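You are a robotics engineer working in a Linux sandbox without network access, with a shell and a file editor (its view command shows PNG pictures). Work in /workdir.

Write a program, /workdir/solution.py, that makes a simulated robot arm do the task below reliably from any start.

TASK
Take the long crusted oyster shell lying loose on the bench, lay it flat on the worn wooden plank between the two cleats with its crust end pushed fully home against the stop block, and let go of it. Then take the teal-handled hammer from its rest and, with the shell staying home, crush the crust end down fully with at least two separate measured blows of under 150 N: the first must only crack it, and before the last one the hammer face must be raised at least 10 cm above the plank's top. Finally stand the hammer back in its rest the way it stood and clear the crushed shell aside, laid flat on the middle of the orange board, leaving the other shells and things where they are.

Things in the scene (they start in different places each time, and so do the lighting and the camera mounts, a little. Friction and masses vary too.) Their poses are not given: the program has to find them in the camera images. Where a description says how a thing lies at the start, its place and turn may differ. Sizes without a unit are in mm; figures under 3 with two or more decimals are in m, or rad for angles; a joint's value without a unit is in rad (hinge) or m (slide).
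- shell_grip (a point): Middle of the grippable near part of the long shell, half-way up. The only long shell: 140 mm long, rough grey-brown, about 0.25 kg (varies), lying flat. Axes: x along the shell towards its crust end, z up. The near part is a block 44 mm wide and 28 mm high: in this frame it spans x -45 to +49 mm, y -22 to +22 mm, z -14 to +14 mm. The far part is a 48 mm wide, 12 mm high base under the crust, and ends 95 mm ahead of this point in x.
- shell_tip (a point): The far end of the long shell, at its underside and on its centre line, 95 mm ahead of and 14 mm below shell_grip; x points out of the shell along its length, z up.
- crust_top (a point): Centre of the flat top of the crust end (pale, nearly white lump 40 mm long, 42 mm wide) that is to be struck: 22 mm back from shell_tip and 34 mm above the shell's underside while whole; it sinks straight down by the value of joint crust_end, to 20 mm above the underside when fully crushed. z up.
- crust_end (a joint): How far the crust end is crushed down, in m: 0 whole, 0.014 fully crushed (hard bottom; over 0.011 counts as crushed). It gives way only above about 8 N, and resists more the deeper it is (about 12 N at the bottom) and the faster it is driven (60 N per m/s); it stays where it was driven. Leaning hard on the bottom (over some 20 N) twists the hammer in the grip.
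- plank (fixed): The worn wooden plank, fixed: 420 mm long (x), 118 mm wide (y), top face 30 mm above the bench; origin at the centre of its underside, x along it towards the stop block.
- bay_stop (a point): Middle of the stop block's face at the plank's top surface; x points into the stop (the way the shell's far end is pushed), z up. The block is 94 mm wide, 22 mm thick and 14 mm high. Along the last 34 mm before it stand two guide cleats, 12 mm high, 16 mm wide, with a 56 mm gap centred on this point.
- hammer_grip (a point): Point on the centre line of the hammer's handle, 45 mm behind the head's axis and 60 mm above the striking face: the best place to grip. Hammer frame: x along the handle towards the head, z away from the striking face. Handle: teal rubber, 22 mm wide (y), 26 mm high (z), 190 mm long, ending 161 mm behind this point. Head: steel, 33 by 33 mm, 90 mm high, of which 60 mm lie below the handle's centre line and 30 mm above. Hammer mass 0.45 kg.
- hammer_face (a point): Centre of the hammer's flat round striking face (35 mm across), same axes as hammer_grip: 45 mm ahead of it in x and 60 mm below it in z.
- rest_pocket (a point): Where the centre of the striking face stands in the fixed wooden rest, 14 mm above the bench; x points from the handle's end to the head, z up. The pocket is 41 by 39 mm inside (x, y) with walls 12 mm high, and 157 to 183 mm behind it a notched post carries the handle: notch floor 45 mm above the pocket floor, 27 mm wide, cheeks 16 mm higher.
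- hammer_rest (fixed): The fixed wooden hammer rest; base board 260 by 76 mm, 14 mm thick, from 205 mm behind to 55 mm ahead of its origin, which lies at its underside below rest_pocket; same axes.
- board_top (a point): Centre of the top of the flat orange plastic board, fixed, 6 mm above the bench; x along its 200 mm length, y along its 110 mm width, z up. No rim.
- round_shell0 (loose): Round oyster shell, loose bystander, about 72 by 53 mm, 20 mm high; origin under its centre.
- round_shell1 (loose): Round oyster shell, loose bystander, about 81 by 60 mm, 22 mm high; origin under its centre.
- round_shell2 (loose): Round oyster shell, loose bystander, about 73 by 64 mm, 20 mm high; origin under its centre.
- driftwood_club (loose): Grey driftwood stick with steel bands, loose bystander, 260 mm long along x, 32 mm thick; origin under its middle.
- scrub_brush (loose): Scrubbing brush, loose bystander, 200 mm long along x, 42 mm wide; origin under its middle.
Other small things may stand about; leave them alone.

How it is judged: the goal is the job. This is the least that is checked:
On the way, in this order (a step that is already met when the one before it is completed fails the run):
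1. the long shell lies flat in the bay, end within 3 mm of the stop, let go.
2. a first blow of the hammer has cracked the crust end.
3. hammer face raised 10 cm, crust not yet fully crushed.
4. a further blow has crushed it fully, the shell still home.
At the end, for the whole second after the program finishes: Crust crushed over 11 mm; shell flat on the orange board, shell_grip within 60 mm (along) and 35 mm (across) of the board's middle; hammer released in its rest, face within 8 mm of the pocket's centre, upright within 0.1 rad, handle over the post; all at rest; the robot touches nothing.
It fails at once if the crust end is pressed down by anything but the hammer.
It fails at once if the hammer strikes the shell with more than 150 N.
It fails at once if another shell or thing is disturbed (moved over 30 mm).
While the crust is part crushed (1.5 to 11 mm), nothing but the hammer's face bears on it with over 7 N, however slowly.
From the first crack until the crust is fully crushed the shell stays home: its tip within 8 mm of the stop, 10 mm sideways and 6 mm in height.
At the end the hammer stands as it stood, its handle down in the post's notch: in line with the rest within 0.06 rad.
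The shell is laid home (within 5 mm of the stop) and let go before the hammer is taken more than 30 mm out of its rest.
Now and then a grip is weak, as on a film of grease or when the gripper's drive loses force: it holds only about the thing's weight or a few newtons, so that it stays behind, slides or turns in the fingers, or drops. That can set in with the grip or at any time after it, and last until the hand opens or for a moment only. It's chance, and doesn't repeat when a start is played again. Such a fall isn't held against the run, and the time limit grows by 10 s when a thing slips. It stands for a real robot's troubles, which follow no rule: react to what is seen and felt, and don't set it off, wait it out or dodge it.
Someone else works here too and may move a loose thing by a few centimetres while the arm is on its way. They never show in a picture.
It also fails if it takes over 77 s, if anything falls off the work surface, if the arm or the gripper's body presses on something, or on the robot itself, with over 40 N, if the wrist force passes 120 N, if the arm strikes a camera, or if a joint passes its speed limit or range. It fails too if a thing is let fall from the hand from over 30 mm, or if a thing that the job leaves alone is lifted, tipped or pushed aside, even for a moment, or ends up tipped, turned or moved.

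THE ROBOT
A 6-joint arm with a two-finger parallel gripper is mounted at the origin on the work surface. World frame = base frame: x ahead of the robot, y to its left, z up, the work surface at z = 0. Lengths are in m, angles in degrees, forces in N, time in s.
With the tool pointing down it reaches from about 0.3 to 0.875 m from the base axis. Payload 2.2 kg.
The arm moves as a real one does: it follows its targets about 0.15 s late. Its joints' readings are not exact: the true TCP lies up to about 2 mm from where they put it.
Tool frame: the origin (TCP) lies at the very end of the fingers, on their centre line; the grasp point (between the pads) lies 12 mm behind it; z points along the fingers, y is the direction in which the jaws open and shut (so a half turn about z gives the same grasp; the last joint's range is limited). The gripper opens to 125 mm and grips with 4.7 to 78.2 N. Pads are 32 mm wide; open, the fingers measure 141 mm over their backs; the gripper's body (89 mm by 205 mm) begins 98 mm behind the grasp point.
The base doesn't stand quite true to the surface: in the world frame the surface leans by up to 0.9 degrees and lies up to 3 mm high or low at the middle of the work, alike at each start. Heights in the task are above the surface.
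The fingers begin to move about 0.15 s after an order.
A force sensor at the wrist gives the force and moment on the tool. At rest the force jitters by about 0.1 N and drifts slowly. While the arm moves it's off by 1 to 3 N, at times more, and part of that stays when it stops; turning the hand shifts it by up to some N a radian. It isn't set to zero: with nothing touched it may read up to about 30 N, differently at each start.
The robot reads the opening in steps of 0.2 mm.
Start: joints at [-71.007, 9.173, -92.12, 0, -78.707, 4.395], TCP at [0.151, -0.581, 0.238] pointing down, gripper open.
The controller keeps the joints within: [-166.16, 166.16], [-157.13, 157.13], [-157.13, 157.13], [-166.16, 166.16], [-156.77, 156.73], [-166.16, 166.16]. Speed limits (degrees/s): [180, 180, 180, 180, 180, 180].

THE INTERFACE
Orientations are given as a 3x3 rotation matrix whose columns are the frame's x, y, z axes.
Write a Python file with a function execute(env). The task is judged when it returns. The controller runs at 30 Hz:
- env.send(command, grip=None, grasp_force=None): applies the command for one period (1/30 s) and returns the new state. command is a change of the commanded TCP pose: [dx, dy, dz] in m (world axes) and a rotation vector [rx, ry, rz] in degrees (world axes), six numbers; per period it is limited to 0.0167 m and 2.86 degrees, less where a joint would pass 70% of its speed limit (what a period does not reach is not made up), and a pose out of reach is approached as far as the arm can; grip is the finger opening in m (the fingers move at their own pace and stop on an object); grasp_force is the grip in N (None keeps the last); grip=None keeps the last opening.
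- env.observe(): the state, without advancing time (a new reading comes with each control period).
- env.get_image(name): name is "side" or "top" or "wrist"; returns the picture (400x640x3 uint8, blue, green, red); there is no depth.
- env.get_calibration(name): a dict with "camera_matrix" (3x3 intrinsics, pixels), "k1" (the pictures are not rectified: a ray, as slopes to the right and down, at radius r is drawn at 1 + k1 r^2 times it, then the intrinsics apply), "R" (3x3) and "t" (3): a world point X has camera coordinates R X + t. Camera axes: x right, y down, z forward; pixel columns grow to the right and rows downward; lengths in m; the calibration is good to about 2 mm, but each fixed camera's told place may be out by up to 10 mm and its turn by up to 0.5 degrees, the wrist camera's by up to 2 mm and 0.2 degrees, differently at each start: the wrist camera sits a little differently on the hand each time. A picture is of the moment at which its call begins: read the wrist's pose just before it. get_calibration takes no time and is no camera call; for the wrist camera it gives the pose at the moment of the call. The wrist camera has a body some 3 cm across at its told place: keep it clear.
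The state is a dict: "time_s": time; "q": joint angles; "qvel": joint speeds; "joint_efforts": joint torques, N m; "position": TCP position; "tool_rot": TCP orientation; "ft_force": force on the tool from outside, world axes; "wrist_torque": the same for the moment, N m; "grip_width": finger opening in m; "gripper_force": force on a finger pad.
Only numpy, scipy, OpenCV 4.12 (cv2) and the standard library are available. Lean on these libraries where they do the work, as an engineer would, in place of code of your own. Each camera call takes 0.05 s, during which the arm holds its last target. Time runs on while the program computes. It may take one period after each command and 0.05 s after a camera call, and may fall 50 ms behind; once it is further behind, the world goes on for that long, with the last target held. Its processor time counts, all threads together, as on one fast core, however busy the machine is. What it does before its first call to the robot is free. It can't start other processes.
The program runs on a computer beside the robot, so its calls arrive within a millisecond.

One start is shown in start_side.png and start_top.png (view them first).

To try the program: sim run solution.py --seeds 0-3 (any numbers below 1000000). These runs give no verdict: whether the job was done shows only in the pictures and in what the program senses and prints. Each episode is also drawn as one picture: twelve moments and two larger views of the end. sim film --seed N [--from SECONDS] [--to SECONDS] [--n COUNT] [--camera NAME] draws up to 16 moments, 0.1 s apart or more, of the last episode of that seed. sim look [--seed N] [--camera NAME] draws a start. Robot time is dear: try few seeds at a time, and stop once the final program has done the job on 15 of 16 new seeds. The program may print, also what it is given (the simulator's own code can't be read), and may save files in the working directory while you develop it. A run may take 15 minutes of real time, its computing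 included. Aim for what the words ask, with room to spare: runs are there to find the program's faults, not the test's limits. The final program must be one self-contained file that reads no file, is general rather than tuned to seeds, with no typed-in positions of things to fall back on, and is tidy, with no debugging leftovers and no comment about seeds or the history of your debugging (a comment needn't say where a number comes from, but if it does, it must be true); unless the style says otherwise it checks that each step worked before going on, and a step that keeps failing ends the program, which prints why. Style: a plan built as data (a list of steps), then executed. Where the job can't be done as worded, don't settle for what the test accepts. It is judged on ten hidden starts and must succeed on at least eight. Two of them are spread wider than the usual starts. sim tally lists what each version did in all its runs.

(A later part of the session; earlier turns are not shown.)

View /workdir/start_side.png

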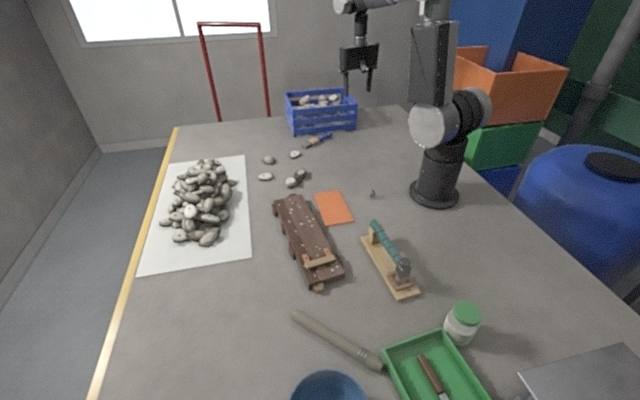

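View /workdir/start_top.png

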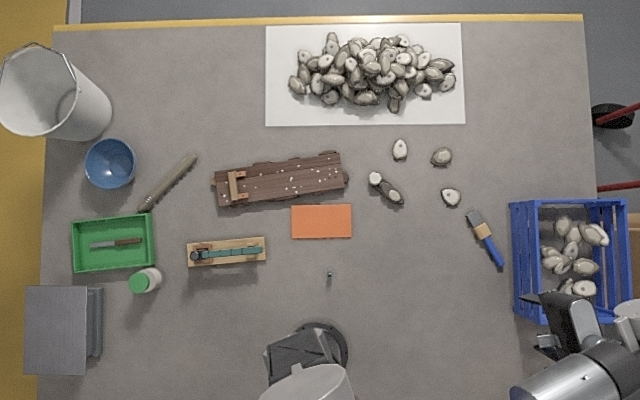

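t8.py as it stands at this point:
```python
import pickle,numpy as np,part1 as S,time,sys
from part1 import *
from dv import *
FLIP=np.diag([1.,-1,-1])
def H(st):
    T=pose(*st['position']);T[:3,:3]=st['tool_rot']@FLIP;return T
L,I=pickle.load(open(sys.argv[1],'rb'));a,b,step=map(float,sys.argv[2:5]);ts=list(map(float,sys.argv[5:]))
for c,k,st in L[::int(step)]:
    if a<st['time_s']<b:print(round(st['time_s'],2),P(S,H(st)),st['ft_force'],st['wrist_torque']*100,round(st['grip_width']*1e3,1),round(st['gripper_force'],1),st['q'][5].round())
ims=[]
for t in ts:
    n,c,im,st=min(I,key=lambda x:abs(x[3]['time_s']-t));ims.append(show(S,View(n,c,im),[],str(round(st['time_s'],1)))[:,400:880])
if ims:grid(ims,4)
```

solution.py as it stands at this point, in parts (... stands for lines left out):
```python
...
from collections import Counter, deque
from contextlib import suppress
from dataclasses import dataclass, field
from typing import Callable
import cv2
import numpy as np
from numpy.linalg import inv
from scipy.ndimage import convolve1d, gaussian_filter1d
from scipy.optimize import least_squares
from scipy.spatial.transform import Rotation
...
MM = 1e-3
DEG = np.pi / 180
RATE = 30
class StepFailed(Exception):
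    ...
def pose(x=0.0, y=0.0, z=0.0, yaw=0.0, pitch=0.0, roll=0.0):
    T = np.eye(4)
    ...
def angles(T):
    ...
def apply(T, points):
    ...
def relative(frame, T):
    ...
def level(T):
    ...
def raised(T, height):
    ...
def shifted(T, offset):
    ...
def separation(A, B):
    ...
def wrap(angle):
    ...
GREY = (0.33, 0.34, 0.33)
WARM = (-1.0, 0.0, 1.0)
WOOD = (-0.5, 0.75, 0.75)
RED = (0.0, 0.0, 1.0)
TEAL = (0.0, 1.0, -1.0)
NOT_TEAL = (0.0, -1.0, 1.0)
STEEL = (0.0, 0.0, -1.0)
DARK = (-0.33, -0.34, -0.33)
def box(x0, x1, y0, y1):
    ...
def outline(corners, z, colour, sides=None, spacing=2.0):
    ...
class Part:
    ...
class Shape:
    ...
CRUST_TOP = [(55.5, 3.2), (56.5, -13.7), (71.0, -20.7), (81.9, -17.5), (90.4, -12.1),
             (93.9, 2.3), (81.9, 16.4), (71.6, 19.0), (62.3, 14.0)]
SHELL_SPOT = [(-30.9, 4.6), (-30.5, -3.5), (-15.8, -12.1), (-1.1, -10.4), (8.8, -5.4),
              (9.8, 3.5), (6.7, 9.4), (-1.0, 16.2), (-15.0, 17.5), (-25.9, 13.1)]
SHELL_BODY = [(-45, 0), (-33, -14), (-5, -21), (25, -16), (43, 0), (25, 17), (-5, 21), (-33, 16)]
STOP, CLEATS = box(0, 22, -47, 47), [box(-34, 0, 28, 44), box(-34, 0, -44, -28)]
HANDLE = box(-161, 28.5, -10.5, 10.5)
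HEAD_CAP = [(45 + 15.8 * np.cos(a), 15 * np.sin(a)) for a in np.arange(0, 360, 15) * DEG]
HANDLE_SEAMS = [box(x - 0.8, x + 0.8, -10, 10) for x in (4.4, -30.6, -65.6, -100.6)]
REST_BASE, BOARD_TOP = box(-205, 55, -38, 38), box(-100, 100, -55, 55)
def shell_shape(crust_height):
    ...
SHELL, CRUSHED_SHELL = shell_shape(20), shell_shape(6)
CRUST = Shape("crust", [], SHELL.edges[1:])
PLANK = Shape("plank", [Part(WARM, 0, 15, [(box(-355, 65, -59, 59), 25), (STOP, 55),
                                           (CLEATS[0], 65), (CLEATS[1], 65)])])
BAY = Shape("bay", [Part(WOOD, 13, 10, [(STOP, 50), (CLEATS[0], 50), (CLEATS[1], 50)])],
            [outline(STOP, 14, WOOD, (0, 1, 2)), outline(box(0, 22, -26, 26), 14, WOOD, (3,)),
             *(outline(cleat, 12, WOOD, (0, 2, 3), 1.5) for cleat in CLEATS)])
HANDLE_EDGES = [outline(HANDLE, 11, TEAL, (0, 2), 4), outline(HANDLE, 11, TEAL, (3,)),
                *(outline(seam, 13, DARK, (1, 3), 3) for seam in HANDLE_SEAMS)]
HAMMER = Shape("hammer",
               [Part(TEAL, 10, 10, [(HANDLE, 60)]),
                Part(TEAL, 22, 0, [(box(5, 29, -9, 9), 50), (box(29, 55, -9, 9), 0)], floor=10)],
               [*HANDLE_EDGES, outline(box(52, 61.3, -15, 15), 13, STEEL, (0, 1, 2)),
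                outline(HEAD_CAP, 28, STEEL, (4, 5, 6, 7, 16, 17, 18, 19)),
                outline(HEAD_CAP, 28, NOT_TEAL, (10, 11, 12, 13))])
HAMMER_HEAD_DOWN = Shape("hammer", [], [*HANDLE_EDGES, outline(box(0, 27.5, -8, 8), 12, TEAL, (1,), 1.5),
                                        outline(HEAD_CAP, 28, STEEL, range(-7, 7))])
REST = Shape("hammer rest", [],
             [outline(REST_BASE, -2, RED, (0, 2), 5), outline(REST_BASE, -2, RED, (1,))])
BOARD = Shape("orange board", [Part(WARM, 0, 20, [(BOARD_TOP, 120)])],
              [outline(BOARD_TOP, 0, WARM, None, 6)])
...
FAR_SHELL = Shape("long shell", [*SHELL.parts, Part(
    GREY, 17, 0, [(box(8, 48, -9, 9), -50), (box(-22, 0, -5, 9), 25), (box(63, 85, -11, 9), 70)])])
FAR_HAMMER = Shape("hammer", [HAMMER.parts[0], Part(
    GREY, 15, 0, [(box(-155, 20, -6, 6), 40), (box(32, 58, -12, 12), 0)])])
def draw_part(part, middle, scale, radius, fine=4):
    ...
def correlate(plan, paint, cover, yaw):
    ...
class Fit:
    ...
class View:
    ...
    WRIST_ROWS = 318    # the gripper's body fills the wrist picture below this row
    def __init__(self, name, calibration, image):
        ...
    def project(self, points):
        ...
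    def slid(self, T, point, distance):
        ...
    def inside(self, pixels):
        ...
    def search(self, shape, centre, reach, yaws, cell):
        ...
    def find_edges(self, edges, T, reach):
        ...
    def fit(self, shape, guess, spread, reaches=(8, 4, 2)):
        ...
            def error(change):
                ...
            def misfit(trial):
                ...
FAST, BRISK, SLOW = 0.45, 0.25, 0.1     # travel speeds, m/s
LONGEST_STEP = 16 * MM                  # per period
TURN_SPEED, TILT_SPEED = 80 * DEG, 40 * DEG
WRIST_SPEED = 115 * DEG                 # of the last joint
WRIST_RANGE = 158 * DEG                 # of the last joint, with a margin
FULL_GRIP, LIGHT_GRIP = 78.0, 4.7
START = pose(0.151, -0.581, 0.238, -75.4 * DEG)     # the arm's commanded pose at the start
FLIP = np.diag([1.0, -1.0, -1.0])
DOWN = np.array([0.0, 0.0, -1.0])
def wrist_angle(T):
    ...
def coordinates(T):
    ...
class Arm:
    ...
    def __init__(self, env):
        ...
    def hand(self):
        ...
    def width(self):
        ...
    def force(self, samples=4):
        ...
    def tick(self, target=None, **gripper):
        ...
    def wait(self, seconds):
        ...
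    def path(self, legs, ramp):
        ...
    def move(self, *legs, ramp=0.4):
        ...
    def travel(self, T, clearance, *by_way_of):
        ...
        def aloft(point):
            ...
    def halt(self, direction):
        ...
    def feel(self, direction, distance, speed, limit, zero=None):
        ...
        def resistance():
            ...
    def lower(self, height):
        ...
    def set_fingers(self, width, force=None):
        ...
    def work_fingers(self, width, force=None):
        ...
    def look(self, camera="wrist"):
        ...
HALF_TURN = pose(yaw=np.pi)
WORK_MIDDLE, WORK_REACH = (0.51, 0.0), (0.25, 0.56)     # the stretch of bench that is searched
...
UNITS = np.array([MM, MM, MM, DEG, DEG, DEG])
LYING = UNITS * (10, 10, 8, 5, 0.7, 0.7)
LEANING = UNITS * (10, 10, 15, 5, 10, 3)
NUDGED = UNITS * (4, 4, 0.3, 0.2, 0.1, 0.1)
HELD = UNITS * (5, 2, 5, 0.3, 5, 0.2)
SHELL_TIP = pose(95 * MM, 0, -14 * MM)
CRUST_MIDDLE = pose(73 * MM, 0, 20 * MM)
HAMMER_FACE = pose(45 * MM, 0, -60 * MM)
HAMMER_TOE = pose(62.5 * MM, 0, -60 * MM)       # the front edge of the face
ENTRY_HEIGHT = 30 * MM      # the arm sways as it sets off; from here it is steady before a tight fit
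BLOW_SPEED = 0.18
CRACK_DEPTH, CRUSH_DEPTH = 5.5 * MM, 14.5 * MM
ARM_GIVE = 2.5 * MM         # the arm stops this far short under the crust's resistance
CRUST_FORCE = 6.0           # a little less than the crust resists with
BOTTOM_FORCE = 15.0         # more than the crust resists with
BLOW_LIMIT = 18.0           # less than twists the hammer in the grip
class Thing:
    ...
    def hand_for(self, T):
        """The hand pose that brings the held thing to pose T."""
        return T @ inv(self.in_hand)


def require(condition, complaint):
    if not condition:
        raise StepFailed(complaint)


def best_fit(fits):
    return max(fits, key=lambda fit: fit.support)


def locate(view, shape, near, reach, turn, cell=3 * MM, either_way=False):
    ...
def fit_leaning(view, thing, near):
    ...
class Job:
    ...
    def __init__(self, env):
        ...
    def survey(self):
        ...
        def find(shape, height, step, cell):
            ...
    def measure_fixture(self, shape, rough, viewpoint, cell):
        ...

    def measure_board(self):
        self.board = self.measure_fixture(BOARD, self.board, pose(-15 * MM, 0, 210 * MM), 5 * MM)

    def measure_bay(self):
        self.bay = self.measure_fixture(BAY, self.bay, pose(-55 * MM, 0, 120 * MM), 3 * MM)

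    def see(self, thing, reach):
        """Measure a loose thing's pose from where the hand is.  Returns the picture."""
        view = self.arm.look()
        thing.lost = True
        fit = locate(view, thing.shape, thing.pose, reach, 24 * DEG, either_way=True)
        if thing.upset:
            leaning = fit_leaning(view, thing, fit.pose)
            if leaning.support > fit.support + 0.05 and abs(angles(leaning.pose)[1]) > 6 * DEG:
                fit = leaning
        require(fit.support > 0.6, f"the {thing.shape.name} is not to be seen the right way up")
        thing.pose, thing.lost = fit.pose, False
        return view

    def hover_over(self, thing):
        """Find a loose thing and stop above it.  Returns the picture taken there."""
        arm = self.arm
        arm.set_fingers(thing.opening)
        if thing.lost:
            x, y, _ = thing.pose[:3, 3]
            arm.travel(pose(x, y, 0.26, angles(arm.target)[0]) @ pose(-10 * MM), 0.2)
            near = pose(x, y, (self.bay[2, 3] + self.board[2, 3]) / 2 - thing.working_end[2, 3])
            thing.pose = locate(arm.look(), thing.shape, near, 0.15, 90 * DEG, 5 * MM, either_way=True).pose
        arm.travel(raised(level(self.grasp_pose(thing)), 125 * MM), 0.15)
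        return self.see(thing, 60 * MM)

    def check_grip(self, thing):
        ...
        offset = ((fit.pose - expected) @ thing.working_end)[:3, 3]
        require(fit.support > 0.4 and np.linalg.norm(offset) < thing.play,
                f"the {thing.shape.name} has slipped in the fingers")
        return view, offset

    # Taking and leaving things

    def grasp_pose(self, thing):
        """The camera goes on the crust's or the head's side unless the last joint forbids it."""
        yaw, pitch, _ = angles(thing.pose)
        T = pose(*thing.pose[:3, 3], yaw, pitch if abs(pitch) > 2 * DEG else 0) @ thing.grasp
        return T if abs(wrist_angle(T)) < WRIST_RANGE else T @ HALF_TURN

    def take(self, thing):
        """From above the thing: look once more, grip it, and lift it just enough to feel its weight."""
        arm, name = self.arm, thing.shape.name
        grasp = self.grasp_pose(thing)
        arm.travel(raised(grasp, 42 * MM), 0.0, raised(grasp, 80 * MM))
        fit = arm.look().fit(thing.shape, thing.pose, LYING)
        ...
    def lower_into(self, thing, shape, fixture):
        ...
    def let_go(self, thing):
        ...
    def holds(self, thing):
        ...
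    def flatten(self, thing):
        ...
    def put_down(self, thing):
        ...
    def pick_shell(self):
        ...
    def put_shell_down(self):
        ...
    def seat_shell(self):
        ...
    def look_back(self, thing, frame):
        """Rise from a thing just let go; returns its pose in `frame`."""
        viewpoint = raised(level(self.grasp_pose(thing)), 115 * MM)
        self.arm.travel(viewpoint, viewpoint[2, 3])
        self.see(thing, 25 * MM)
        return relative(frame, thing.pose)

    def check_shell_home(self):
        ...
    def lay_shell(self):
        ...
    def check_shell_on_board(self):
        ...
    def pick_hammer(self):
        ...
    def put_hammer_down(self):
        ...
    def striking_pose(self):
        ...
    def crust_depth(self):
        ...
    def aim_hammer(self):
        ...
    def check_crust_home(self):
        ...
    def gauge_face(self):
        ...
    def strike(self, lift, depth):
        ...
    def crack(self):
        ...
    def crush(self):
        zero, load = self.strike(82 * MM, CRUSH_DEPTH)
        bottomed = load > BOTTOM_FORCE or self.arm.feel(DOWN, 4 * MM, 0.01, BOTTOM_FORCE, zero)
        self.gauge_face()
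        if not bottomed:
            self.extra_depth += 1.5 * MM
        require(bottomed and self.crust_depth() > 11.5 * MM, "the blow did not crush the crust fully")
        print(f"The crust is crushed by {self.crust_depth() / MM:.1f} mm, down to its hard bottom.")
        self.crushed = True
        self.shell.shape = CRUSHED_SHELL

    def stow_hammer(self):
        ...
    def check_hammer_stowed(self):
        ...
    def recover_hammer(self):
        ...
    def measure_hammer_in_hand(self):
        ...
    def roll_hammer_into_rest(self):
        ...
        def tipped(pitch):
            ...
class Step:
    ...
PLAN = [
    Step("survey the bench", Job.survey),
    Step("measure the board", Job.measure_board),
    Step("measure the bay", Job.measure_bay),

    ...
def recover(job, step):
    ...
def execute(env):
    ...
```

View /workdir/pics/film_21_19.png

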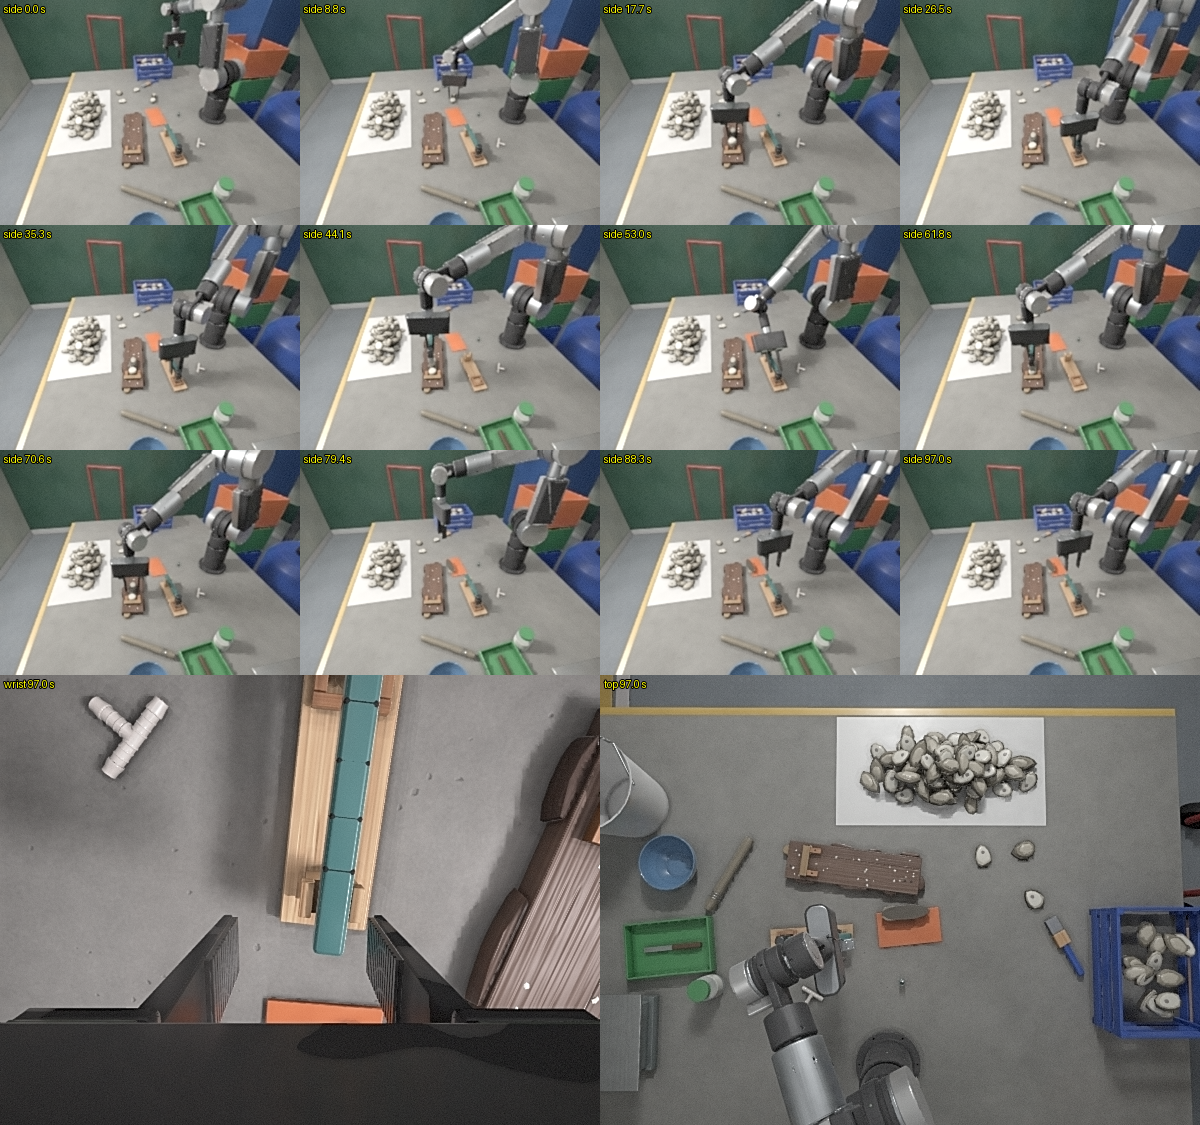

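```bash
cd /workdir; sed -n 330,368p part2.py; python3 - <<'E'
import pickle,cv2,numpy as np
L,I=pickle.load(open('d/r2198741.pk','rb'))
ims=[(st['time_s'],im,st['position']) for n,c,im,st in I if st['time_s']>71]
print([(round(t,1),p.round(3)) for t,_,p in ims])
ims=[i[1] for i in ims][:6]
cv2.imwrite('m.png',np.vstack([np.hstack(ims[i:i+2]) for i in (0,2,4)]))
E
python3 t8.py d/r2198741.pk 71.8 75 2; sim film --seed 19 --from 72.6 --to 74.2 --n 16 --camera top
```

View /workdir/m.png

```text
        fit = arm.look().fit(thing.shape, thing.pose, LYING)
        DBG(self, "near", relative(thing.pose, fit.pose), round(fit.support, 2))
        require(fit.support > 0.45 and np.linalg.norm((fit.pose - thing.pose)[:2, 3]) < 6 * MM,
                f"the {name} has moved")
        if thing.upset and separation(fit.pose, thing.pose) > 2 * MM:
            thing.pose = fit.pose
            grasp = self.grasp_pose(thing)
            arm.travel(raised(grasp, 42 * MM), 0.0)
        require(not arm.feel(DOWN, 42 * MM, SLOW, 8), f"the fingers met something beside the {name}")
        arm.wait(0.1)
        unloaded = arm.force(3)
        arm.work_fingers(0.0, FULL_GRIP)
        require(abs(arm.width - thing.width) < 5 * MM, f"the fingers missed the {name}")
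        arm.least_width = thing.width - 8 * MM
        thing.landing = arm.target[2, 3]

        # The pads square the thing to the hand; the camera tells where it has ended up.
        x, _, z = relative(arm.hand, thing.pose)[:3, 3]
        thing.in_hand = pose(x, 0, z, 0 if grasp[:3, 0] @ thing.pose[:3, 0] > 0 else np.pi)
        spread = HELD if thing is self.hammer and thing.upset else NUDGED
        fit = arm.look().fit(thing.shape, arm.hand @ thing.in_hand, spread)
        DBG(self, "held", thing.in_hand, relative(arm.hand, fit.pose), round(fit.support, 2))
        require(fit.support > 0.35, f"the {name} does not lie in the hand as it should")
        seen = relative(arm.hand, fit.pose)
        thing.in_hand = pose(*seen[:3, 3], angles(thing.in_hand)[0], angles(seen)[1])

        arm.move((raised(arm.target, 9 * MM), 0.05), ramp=0.2)
        arm.wait(0.3)
        DBG(self, "weight", (unloaded - arm.force()).round(1))
        require((unloaded - arm.force())[2] > thing.weight / 2, f"the {name} stayed behind")
        require(arm.state["gripper_force"] > FULL_GRIP / 2, "the grip has lost its force")
        self.check_grip(thing)
        thing.upset = False

    def lower_into(self, thing, shape, fixture):
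        """Line the held thing up on a fixture just below and let it down.  Returns how early it landed."""
        arm = self.arm
        view, offset = self.check_grip(thing)
        fit = view.fit(shape, fixture, NUDGED, (6, 2))
[(71.2, array([0.62 , 0.172, 0.037])), (72.0, array([0.619, 0.172, 0.045])), (75.5, array([ 0.44 , -0.093,  0.259])), (77.0, array([ 0.524, -0.167,  0.147])), (78.6, array([ 0.503, -0.188,  0.26 ])), (80.7, array([ 0.513, -0.031,  0.15 ])), (82.3, array([ 0.495, -0.006,  0.259])), (84.2, array([ 0.369, -0.013,  0.147])), (85.8, array([ 0.342, -0.029,  0.259])), (87.5, array([0.373, 0.134, 0.146])), (89.2, array([0.377, 0.105, 0.259])), (91.3, array([ 0.308, -0.006,  0.15 ])), (93.0, array([ 0.317, -0.008,  0.26 ])), (95.2, array([0.372, 0.135, 0.147]))]
71.82 [619.6 172.   45.   82.5  -0.    0. ] [-4.  -9.6  5.6] [-3.4  3.6  2.2] 43.7 77.7 -63.0
71.88 [619.6 172.   45.4  82.5  -0.    0. ] [-4.2 -9.7  4.9] [-2.3  4.7  2.7] 43.7 77.7 -63.0
71.95 [619.5 172.1  45.5  82.5  -0.    0.1] [-4.3 -9.5  4.9] [0.6 6.7 2.7] 43.7 77.7 -63.0
72.07 [619.7 172.   45.7  82.5  -0.    0. ] [-4.2 -9.5  5. ] [-5.2  5.1  1.5] 43.7 77.7 -63.0
72.13 [619.7 172.   45.7  82.5  -0.    0.1] [-4.2 -9.7  4.9] [-6.1  6.7  2.7] 43.7 77.7 -63.0
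72.2 [619.6 172.   46.   82.5  -0.    0.1] [-4.2 -9.7  4.6] [-4.6  4.9  3. ] 43.7 77.7 -63.0
72.27 [619.4 171.8  47.1  82.5  -0.    0.1] [-4.  -9.2  4.3] [8.7 7.3 3.2] 43.7 77.7 -63.0
72.33 [619.8 169.7  49.9  82.6  -0.1  -0. ] [-3.4 -7.9  4. ] [23.5  7.1  3. ] 43.7 77.7 -63.0
72.4 [620.4 162.9  54.3  82.7  -0.2  -0.2] [-3.5 -5.4  4.6] [38.  -4.6  1.9] 43.7 77.7 -64.0
72.47 [618.8 148.7  57.7  82.8  -0.2  -0.3] [-4.2 -4.5  6.1] [36.1  0.   3.6] 43.7 77.7 -65.0
72.53 [615.6 127.4  59.8  82.7  -0.1  -0.2] [-3.8 -5.6  5.8] [21.5 -0.5  3.7] 43.7 77.7 -67.0
72.6 [611.4 101.8  61.   82.7  -0.   -0.1] [-4.3 -6.2  4.1] [ 7.  10.6  1.5] 43.7 77.7 -69.0
72.67 [607.7  74.4  61.4  82.6  -0.   -0.1] [-4.8 -7.9  5.4] [3.  3.1 2.4] 43.7 77.7 -71.0
72.73 [603.6  46.4  61.7  82.6  -0.   -0.1] [-2.6 -6.9  4. ] [-6.5 -3.2  2.4] 43.7 77.7 -74.0
72.8 [597.5  19.6  61.8  82.7   0.   -0.2] [-2.4 -9.2  5.2] [-18.5 -15.9   3.1] 43.7 77.7 -76.0
72.87 [587.2  -3.7  61.8  83.3   0.1  -0.2] [ -2.4 -11.8   3.2] [-29.2 -24.    2.8] 43.7 77.7 -79.0
72.93 [571.  -21.6  61.8  84.3   0.1  -0.2] [ -2.1 -10.9   6.2] [-29.4 -23.8   2.4] 43.7 77.7 -82.0
73.0 [549.2 -34.3  62.1  85.9   0.1  -0.2] [-3.7 -8.7  5.4] [-20.5 -14.3   1.8] 43.7 77.7 -85.0
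73.07 [523.8 -43.3  62.9  87.8   0.1  -0.1] [-6.1 -9.1  6.9] [-5.5  7.4  1.8] 49.4 0.0 -87.0
73.13 [498.1 -50.5  63.6  89.8   0.1  -0.2] [-5.6 -9.   7.5] [-5.6  8.8  1.2] 54.4 0.0 -90.0
73.2 [473.7 -56.6  62.5  91.6   0.1  -0.3] [ -6.1 -10.    7.2] [-6.4 23.6  0. ] 55.6 0.0 -93.0
73.27 [453.7 -61.2  58.6  93.1   0.1  -0.3] [ -4.4 -10.8   9.8] [-6.3 28.5  0.3] 49.8 0.0 -95.0
73.33 [439.7 -64.4  51.8  94.1   0.1  -0.4] [-5.8 -9.5  8.7] [-5.9 28.2 -0.3] 34.7 0.0 -96.0
73.4 [431.3 -66.2  44.   94.8   0.1  -0.3] [ -5.5 -10.1   7.2] [-4.8 19.1 -0.8] 17.1 0.0 -97.0
73.47 [426.8 -66.9  38.2  95.1   0.1  -0.2] [-5.7 -9.7  6.6] [-5.5 19.  -0.7] 4.3 0.0 -98.0
73.53 [426.4 -67.1  35.8  95.3   0.1  -0.2] [-4.8 -9.2  7.4] [-1.6  6.7 -0.3] 9.1 0.0 -98.0
73.6 [426.6 -67.1  34.6  95.4   0.1  -0.3] [-3.9 -9.6  7.6] [-2.7  1.7 -0.7] 24.2 0.0 -98.0
73.67 [426.  -66.9  33.6  95.4   0.1  -0.2] [-4.1 -9.6  7.3] [-1.5  4.7 -0.5] 42.0 0.0 -98.0
73.73 [425.2 -66.8  32.7  95.4   0.1  -0.1] [-3.7 -9.7  7.5] [-1.6  6.1 -1.6] 59.3 0.0 -98.0
73.8 [424.2 -66.8  32.5  95.4   0.   -0. ] [-8.3 -9.8 12. ] [-6.1 68.5 -1.6] 65.8 1.6 -98.0
73.87 [424.7 -66.8  32.4  95.4   0.1  -0.1] [-5.  -9.5 13. ] [-1.2 24.  -1. ] 67.4 2.8 -98.0
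73.93 [424.5 -66.8  32.4  95.5   0.1  -0.1] [-6.2 -9.5 14.6] [-2.5 30.4 -0.9] 67.8 3.4 -98.0
74.0 [424.4 -66.8  32.4  95.5   0.1  -0.1] [-6.2 -9.5 15.2] [-0.4 33.5 -0.9] 68.0 3.7 -98.0
74.07 [424.4 -66.8  32.4  95.4   0.1  -0.1] [-6.1 -9.5 14.8] [ 2.  35.   0.5] 68.0 3.6 -98.0
74.13 [424.  -66.7  32.6  95.4   0.   -0.1] [-2.4 -9.6  6.3] [ -2.6 -12.2  -0.2] 68.0 0.0 -98.0
74.2 [420.9 -66.2  35.4  95.4  -0.1   0.3] [-3.9 -9.5  6.6] [-2.2  9.4 -0.5] 68.0 0.0 -98.0
74.27 [419.5 -66.1  43.   95.4  -0.1   0.4] [-5.3 -8.9  6.4] [ 0.8 11.7 -0.4] 68.0 0.0 -98.0
74.33 [420.9 -66.2  55.4  95.4  -0.1   0.3] [-4.4 -9.3  7.7] [-0.8  3.9 -1. ] 68.0 0.0 -98.0
74.4 [422.  -66.3  70.   95.4  -0.    0.1] [-4.1 -8.4  9. ] [-2.6  3.2 -2.1] 68.0 0.0 -98.0
74.47 [422.5 -66.2  85.5  95.4  -0.    0.1] [-5.3 -9.1  6.1] [-0.5  4.  -0.7] 68.0 0.0 -98.0
74.53 [422.8 -66.3 101.5  95.4  -0.    0. ] [ -3.4 -10.1   7.5] [-1.4  4.3 -1.2] 68.0 0.0 -98.0
74.6 [422.9 -66.3 117.5  95.4  -0.    0. ] [ -3.7 -10.6   7.3] [-1.2  4.9 -0.6] 68.0 0.0 -98.0
74.67 [422.9 -66.2 133.5  95.4  -0.    0. ] [-3.5 -9.   8.3] [-2.2  4.2 -0.3] 68.0 0.0 -98.0
74.73 [422.9 -66.2 149.7  95.4  -0.    0. ] [-3.5 -9.6  8.6] [-1.3  6.  -1. ] 68.0 0.0 -98.0
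74.8 [423.2 -66.2 166.1  95.5  -0.    0. ] [ -4.6 -10.2   6.9] [ 4.6  8.2 -1. ] 68.0 0.0 -98.0
74.87 [424.2 -67.7 183.4  95.6  -0.1   0.1] [ -3.  -11.    7.5] [ 6.1  9.8 -1.2] 68.0 0.0 -99.0
74.93 [427.  -71.5 202.   95.7  -0.1   0.1] [-3.1 -8.5  8.1] [ 6.9 10.1 -1.1] 68.0 0.0 -99.0
picture: /workdir/pics/part_1_19.png
```

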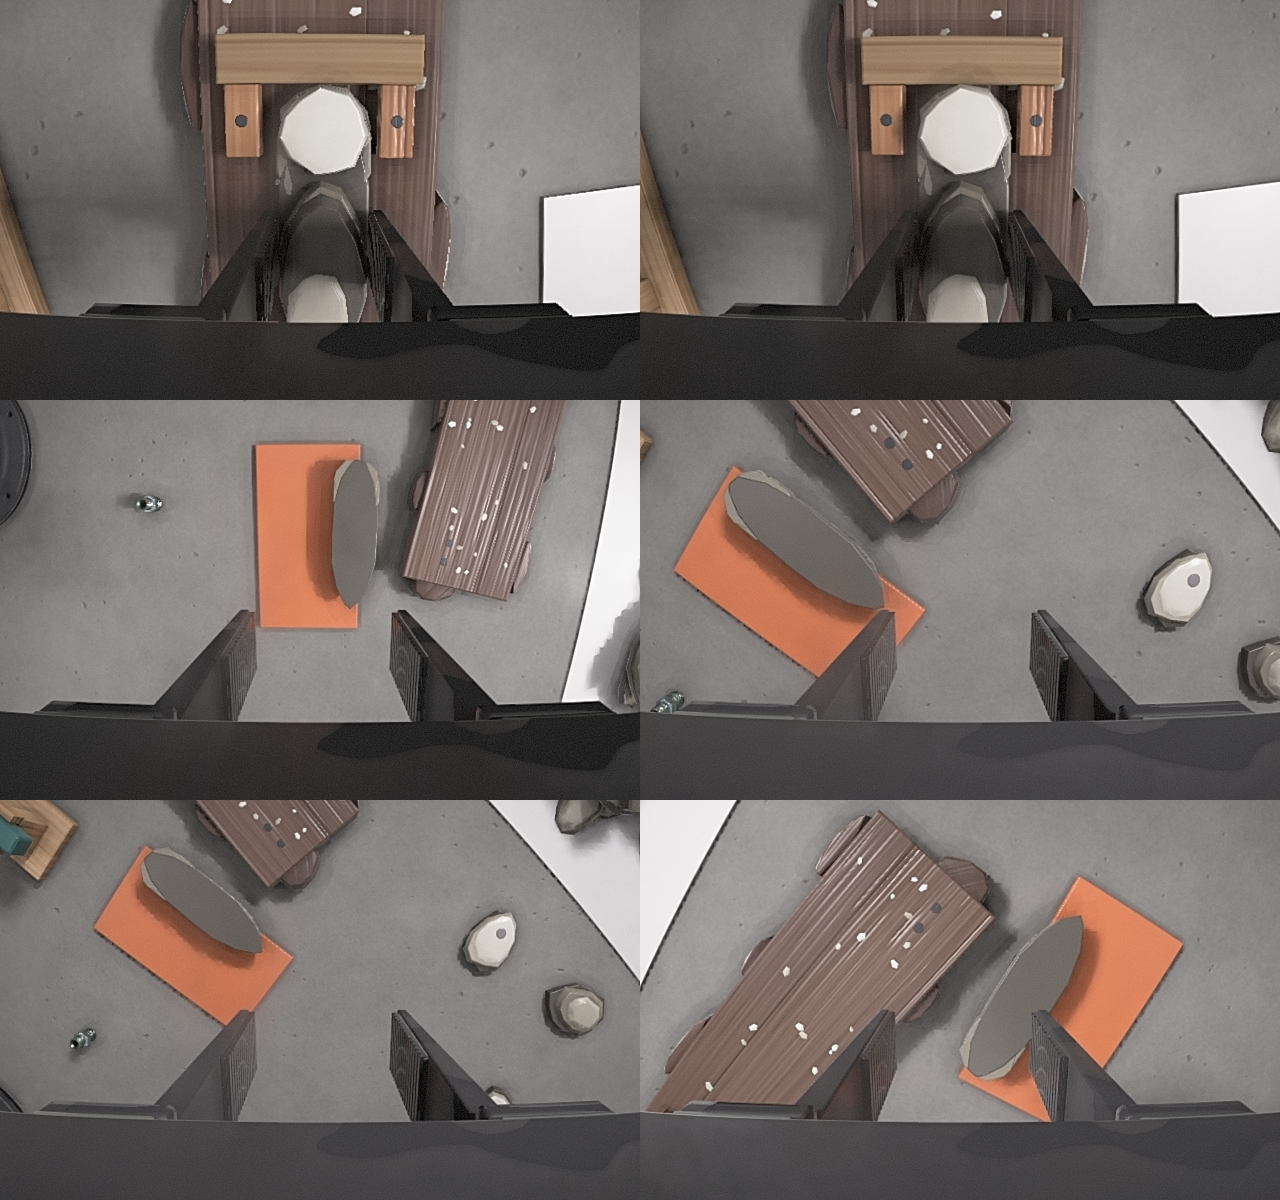

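```bash
cd /workdir; python3 - <<'E'
s=open('part2.py').read()
def rep(a,b):
    global s
    assert s.count(a)==1,(a,s.count(a))
    s=s.replace(a,b)
rep('''        return T @ inv(self.in_hand)

''','''        return T @ inv(self.in_hand)

    def grasp_at(self, T):
        """The hand pose that grips the thing lying at T.

        The camera goes on the crust's or the head's side unless the last joint forbids it.
        """
        yaw, pitch, _ = angles(T)
        hand = pose(*T[:3, 3], yaw, pitch if abs(pitch) > 2 * DEG else 0) @ self.grasp
        return hand if abs(wrist_angle(hand)) < WRIST_RANGE else hand @ HALF_TURN

''')
rep('''    def grasp_pose(self, thing):
        """The camera goes on the crust's or the head's side unless the last joint forbids it."""
        yaw, pitch, _ = angles(thing.pose)
        T = pose(*thing.pose[:3, 3], yaw, pitch if abs(pitch) > 2 * DEG else 0) @ thing.grasp
        return T if abs(wrist_angle(T)) < WRIST_RANGE else T @ HALF_TURN

''','')
rep('''    def see(self, thing, reach):
        """Measure a loose thing's pose from where the hand is.  Returns the picture."""''','''    def see(self, thing, near, reach):
        """Measure a loose thing that lies within `reach` of the pose `near`.  Returns the picture."""''')
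rep("locate(view, thing.shape, thing.pose, reach, 24 * DEG","locate(view, thing.shape, near, reach, 24 * DEG")
rep('''        arm = self.arm
        arm.set_fingers(thing.opening)
''','''        arm, near = self.arm, thing.pose
        arm.set_fingers(thing.opening)
''')
rep("thing.pose = locate(arm.look(), thing.shape, near, 0.15","near = locate(arm.look(), thing.shape, near, 0.15")
rep('''        arm.travel(raised(level(self.grasp_pose(thing)), 125 * MM), 0.15)
        return self.see(thing, 60 * MM)''','''        arm.travel(raised(level(thing.grasp_at(near)), 125 * MM), 0.15)
        return self.see(thing, near, 60 * MM)''')
rep("self.see(thing, 25 * MM)","self.see(thing, thing.pose, 25 * MM)")
s=s.replace("self.grasp_pose(thing)","thing.grasp_at(thing.pose)")
rep("self.crust_depth() > 11.5 * MM","self.crust_depth() > 11 * MM")
open('part2.py','w').write(s)
E
cat part1.py part2.py | grep -v "DBG(" > solution.py; python3 -m pyflakes solution.py; awk 'length>112' solution.py; grep -n "grasp_pose\|seed" solution.py; sim run solution.py --seeds 100-103
```

```text
seed 100: ran (43.04 s, 0.14 s of it while the program computed)
  peaks (forces smoothed over 0.04 s; joint_speed as a share of its limit): {'wrist_N': 12.77, 'joint_speed': 0.33}
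  printed:
    The shell is home, 0.8 mm from the stop.
    The crust is cracked by 5.5 mm.
    The crust is crushed by 13.5 mm, down to its hard bottom.
    The hammer stands 0.3 mm from the pocket's centre.
    Job done after 41.7 s.
seed 101: ran (46.79 s, 0.23 s of it while the program computed)
  peaks (forces smoothed over 0.04 s; joint_speed as a share of its limit): {'wrist_N': 12.61, 'joint_speed': 0.42}
  printed:
    The shell is home, 1.1 mm from the stop.
    The crust is cracked by 5.6 mm.
    The crust is crushed by 14.0 mm, down to its hard bottom.
    The hammer stands 1.0 mm from the pocket's centre.
    Job done after 45.4 s.
seed 102: ran (42.9 s, 0.3 s of it while the program computed)
  peaks (forces smoothed over 0.04 s; joint_speed as a share of its limit): {'wrist_N': 12.42, 'joint_speed': 0.32}; upsets: ['long_shell was moved 26 mm at 6.0 s']
  printed:
    The shell is home, 1.2 mm from the stop.
    The crust is cracked by 5.2 mm.
    The crust is crushed by 13.2 mm, down to its hard bottom.
    The hammer stands 0.8 mm from the pocket's centre.
    Job done after 41.5 s.
seed 103: ran (43.58 s, 0.22 s of it while the program computed)
  peaks (forces smoothed over 0.04 s; joint_speed as a share of its limit): {'wrist_N': 12.13, 'joint_speed': 0.3}; upsets: ['long_shell was moved 18 mm at 2.4 s']
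  printed:
    The shell is home, 0.7 mm from the stop.
    The crust is cracked by 3.7 mm.
    The crust is crushed by 12.5 mm, down to its hard bottom.
    The hammer stands 2.2 mm from the pocket's centre.
    Job done after 42.2 s.
seed 100 drawn, picture: /workdir/pics/film_25_100.png
seed 101 drawn, picture: /workdir/pics/film_25_101.png
seed 102 drawn, picture: /workdir/pics/film_25_102.png
seed 103 drawn, picture: /workdir/pics/film_25_103.png
4 run
```

View /workdir/pics/film_25_103.png

```bash
cd /workdir; sim run solution.py --seeds 104-107
```

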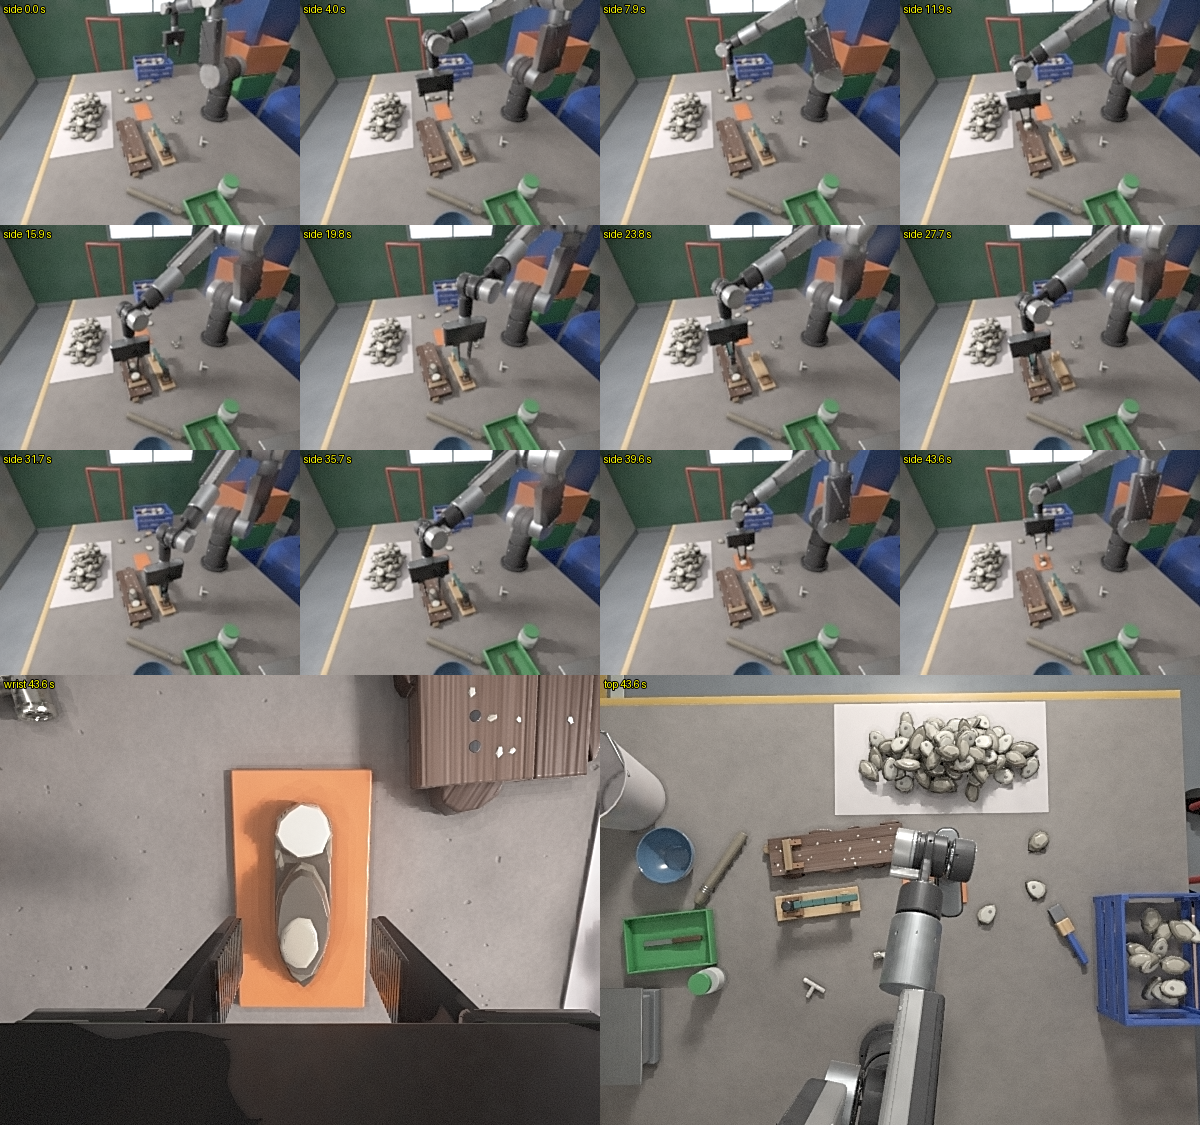

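```text
seed 104: ran (43.44 s, 0.28 s of it while the program computed)
  peaks (forces smoothed over 0.04 s; joint_speed as a share of its limit): {'wrist_N': 12.21, 'joint_speed': 0.31}
  printed:
    The shell is home, 0.9 mm from the stop.
    The crust is cracked by 5.8 mm.
    The crust is crushed by 13.4 mm, down to its hard bottom.
    The hammer stands 1.0 mm from the pocket's centre.
    Job done after 42.1 s.
seed 105: ran (44.78 s, 0.22 s of it while the program computed)
  peaks (forces smoothed over 0.04 s; joint_speed as a share of its limit): {'wrist_N': 12.98, 'joint_speed': 0.32}; upsets: ['long_shell was moved 29 mm at 6.7 s']
  printed:
    The shell is home, 0.6 mm from the stop.
    The crust is cracked by 5.0 mm.
    The crust is crushed by 13.0 mm, down to its hard bottom.
    The hammer stands 1.3 mm from the pocket's centre.
    Job done after 43.4 s.
seed 106: ran (46.95 s, 0.25 s of it while the program computed)
  peaks (forces smoothed over 0.04 s; joint_speed as a share of its limit): {'wrist_N': 12.59, 'joint_speed': 0.4}
  printed:
    The shell is home, 1.4 mm from the stop.
    The crust is cracked by 5.9 mm.
    The crust is crushed by 13.8 mm, down to its hard bottom.
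    The hammer stands 1.8 mm from the pocket's centre.
    Job done after 45.6 s.
seed 107: ran (46.26 s, 0.23 s of it while the program computed)
  peaks (forces smoothed over 0.04 s; joint_speed as a share of its limit): {'wrist_N': 13.31, 'joint_speed': 0.4}
  printed:
    The shell is home, 0.5 mm from the stop.
    The crust is cracked by 6.0 mm.
    The crust is crushed by 13.7 mm, down to its hard bottom.
    The hammer stands 1.3 mm from the pocket's centre.
    Job done after 44.9 s.
seed 104 drawn, picture: /workdir/pics/film_29_104.png
seed 105 drawn, picture: /workdir/pics/film_29_105.png
seed 106 drawn, picture: /workdir/pics/film_29_106.png
seed 107 drawn, picture: /workdir/pics/film_29_107.png
4 run
```

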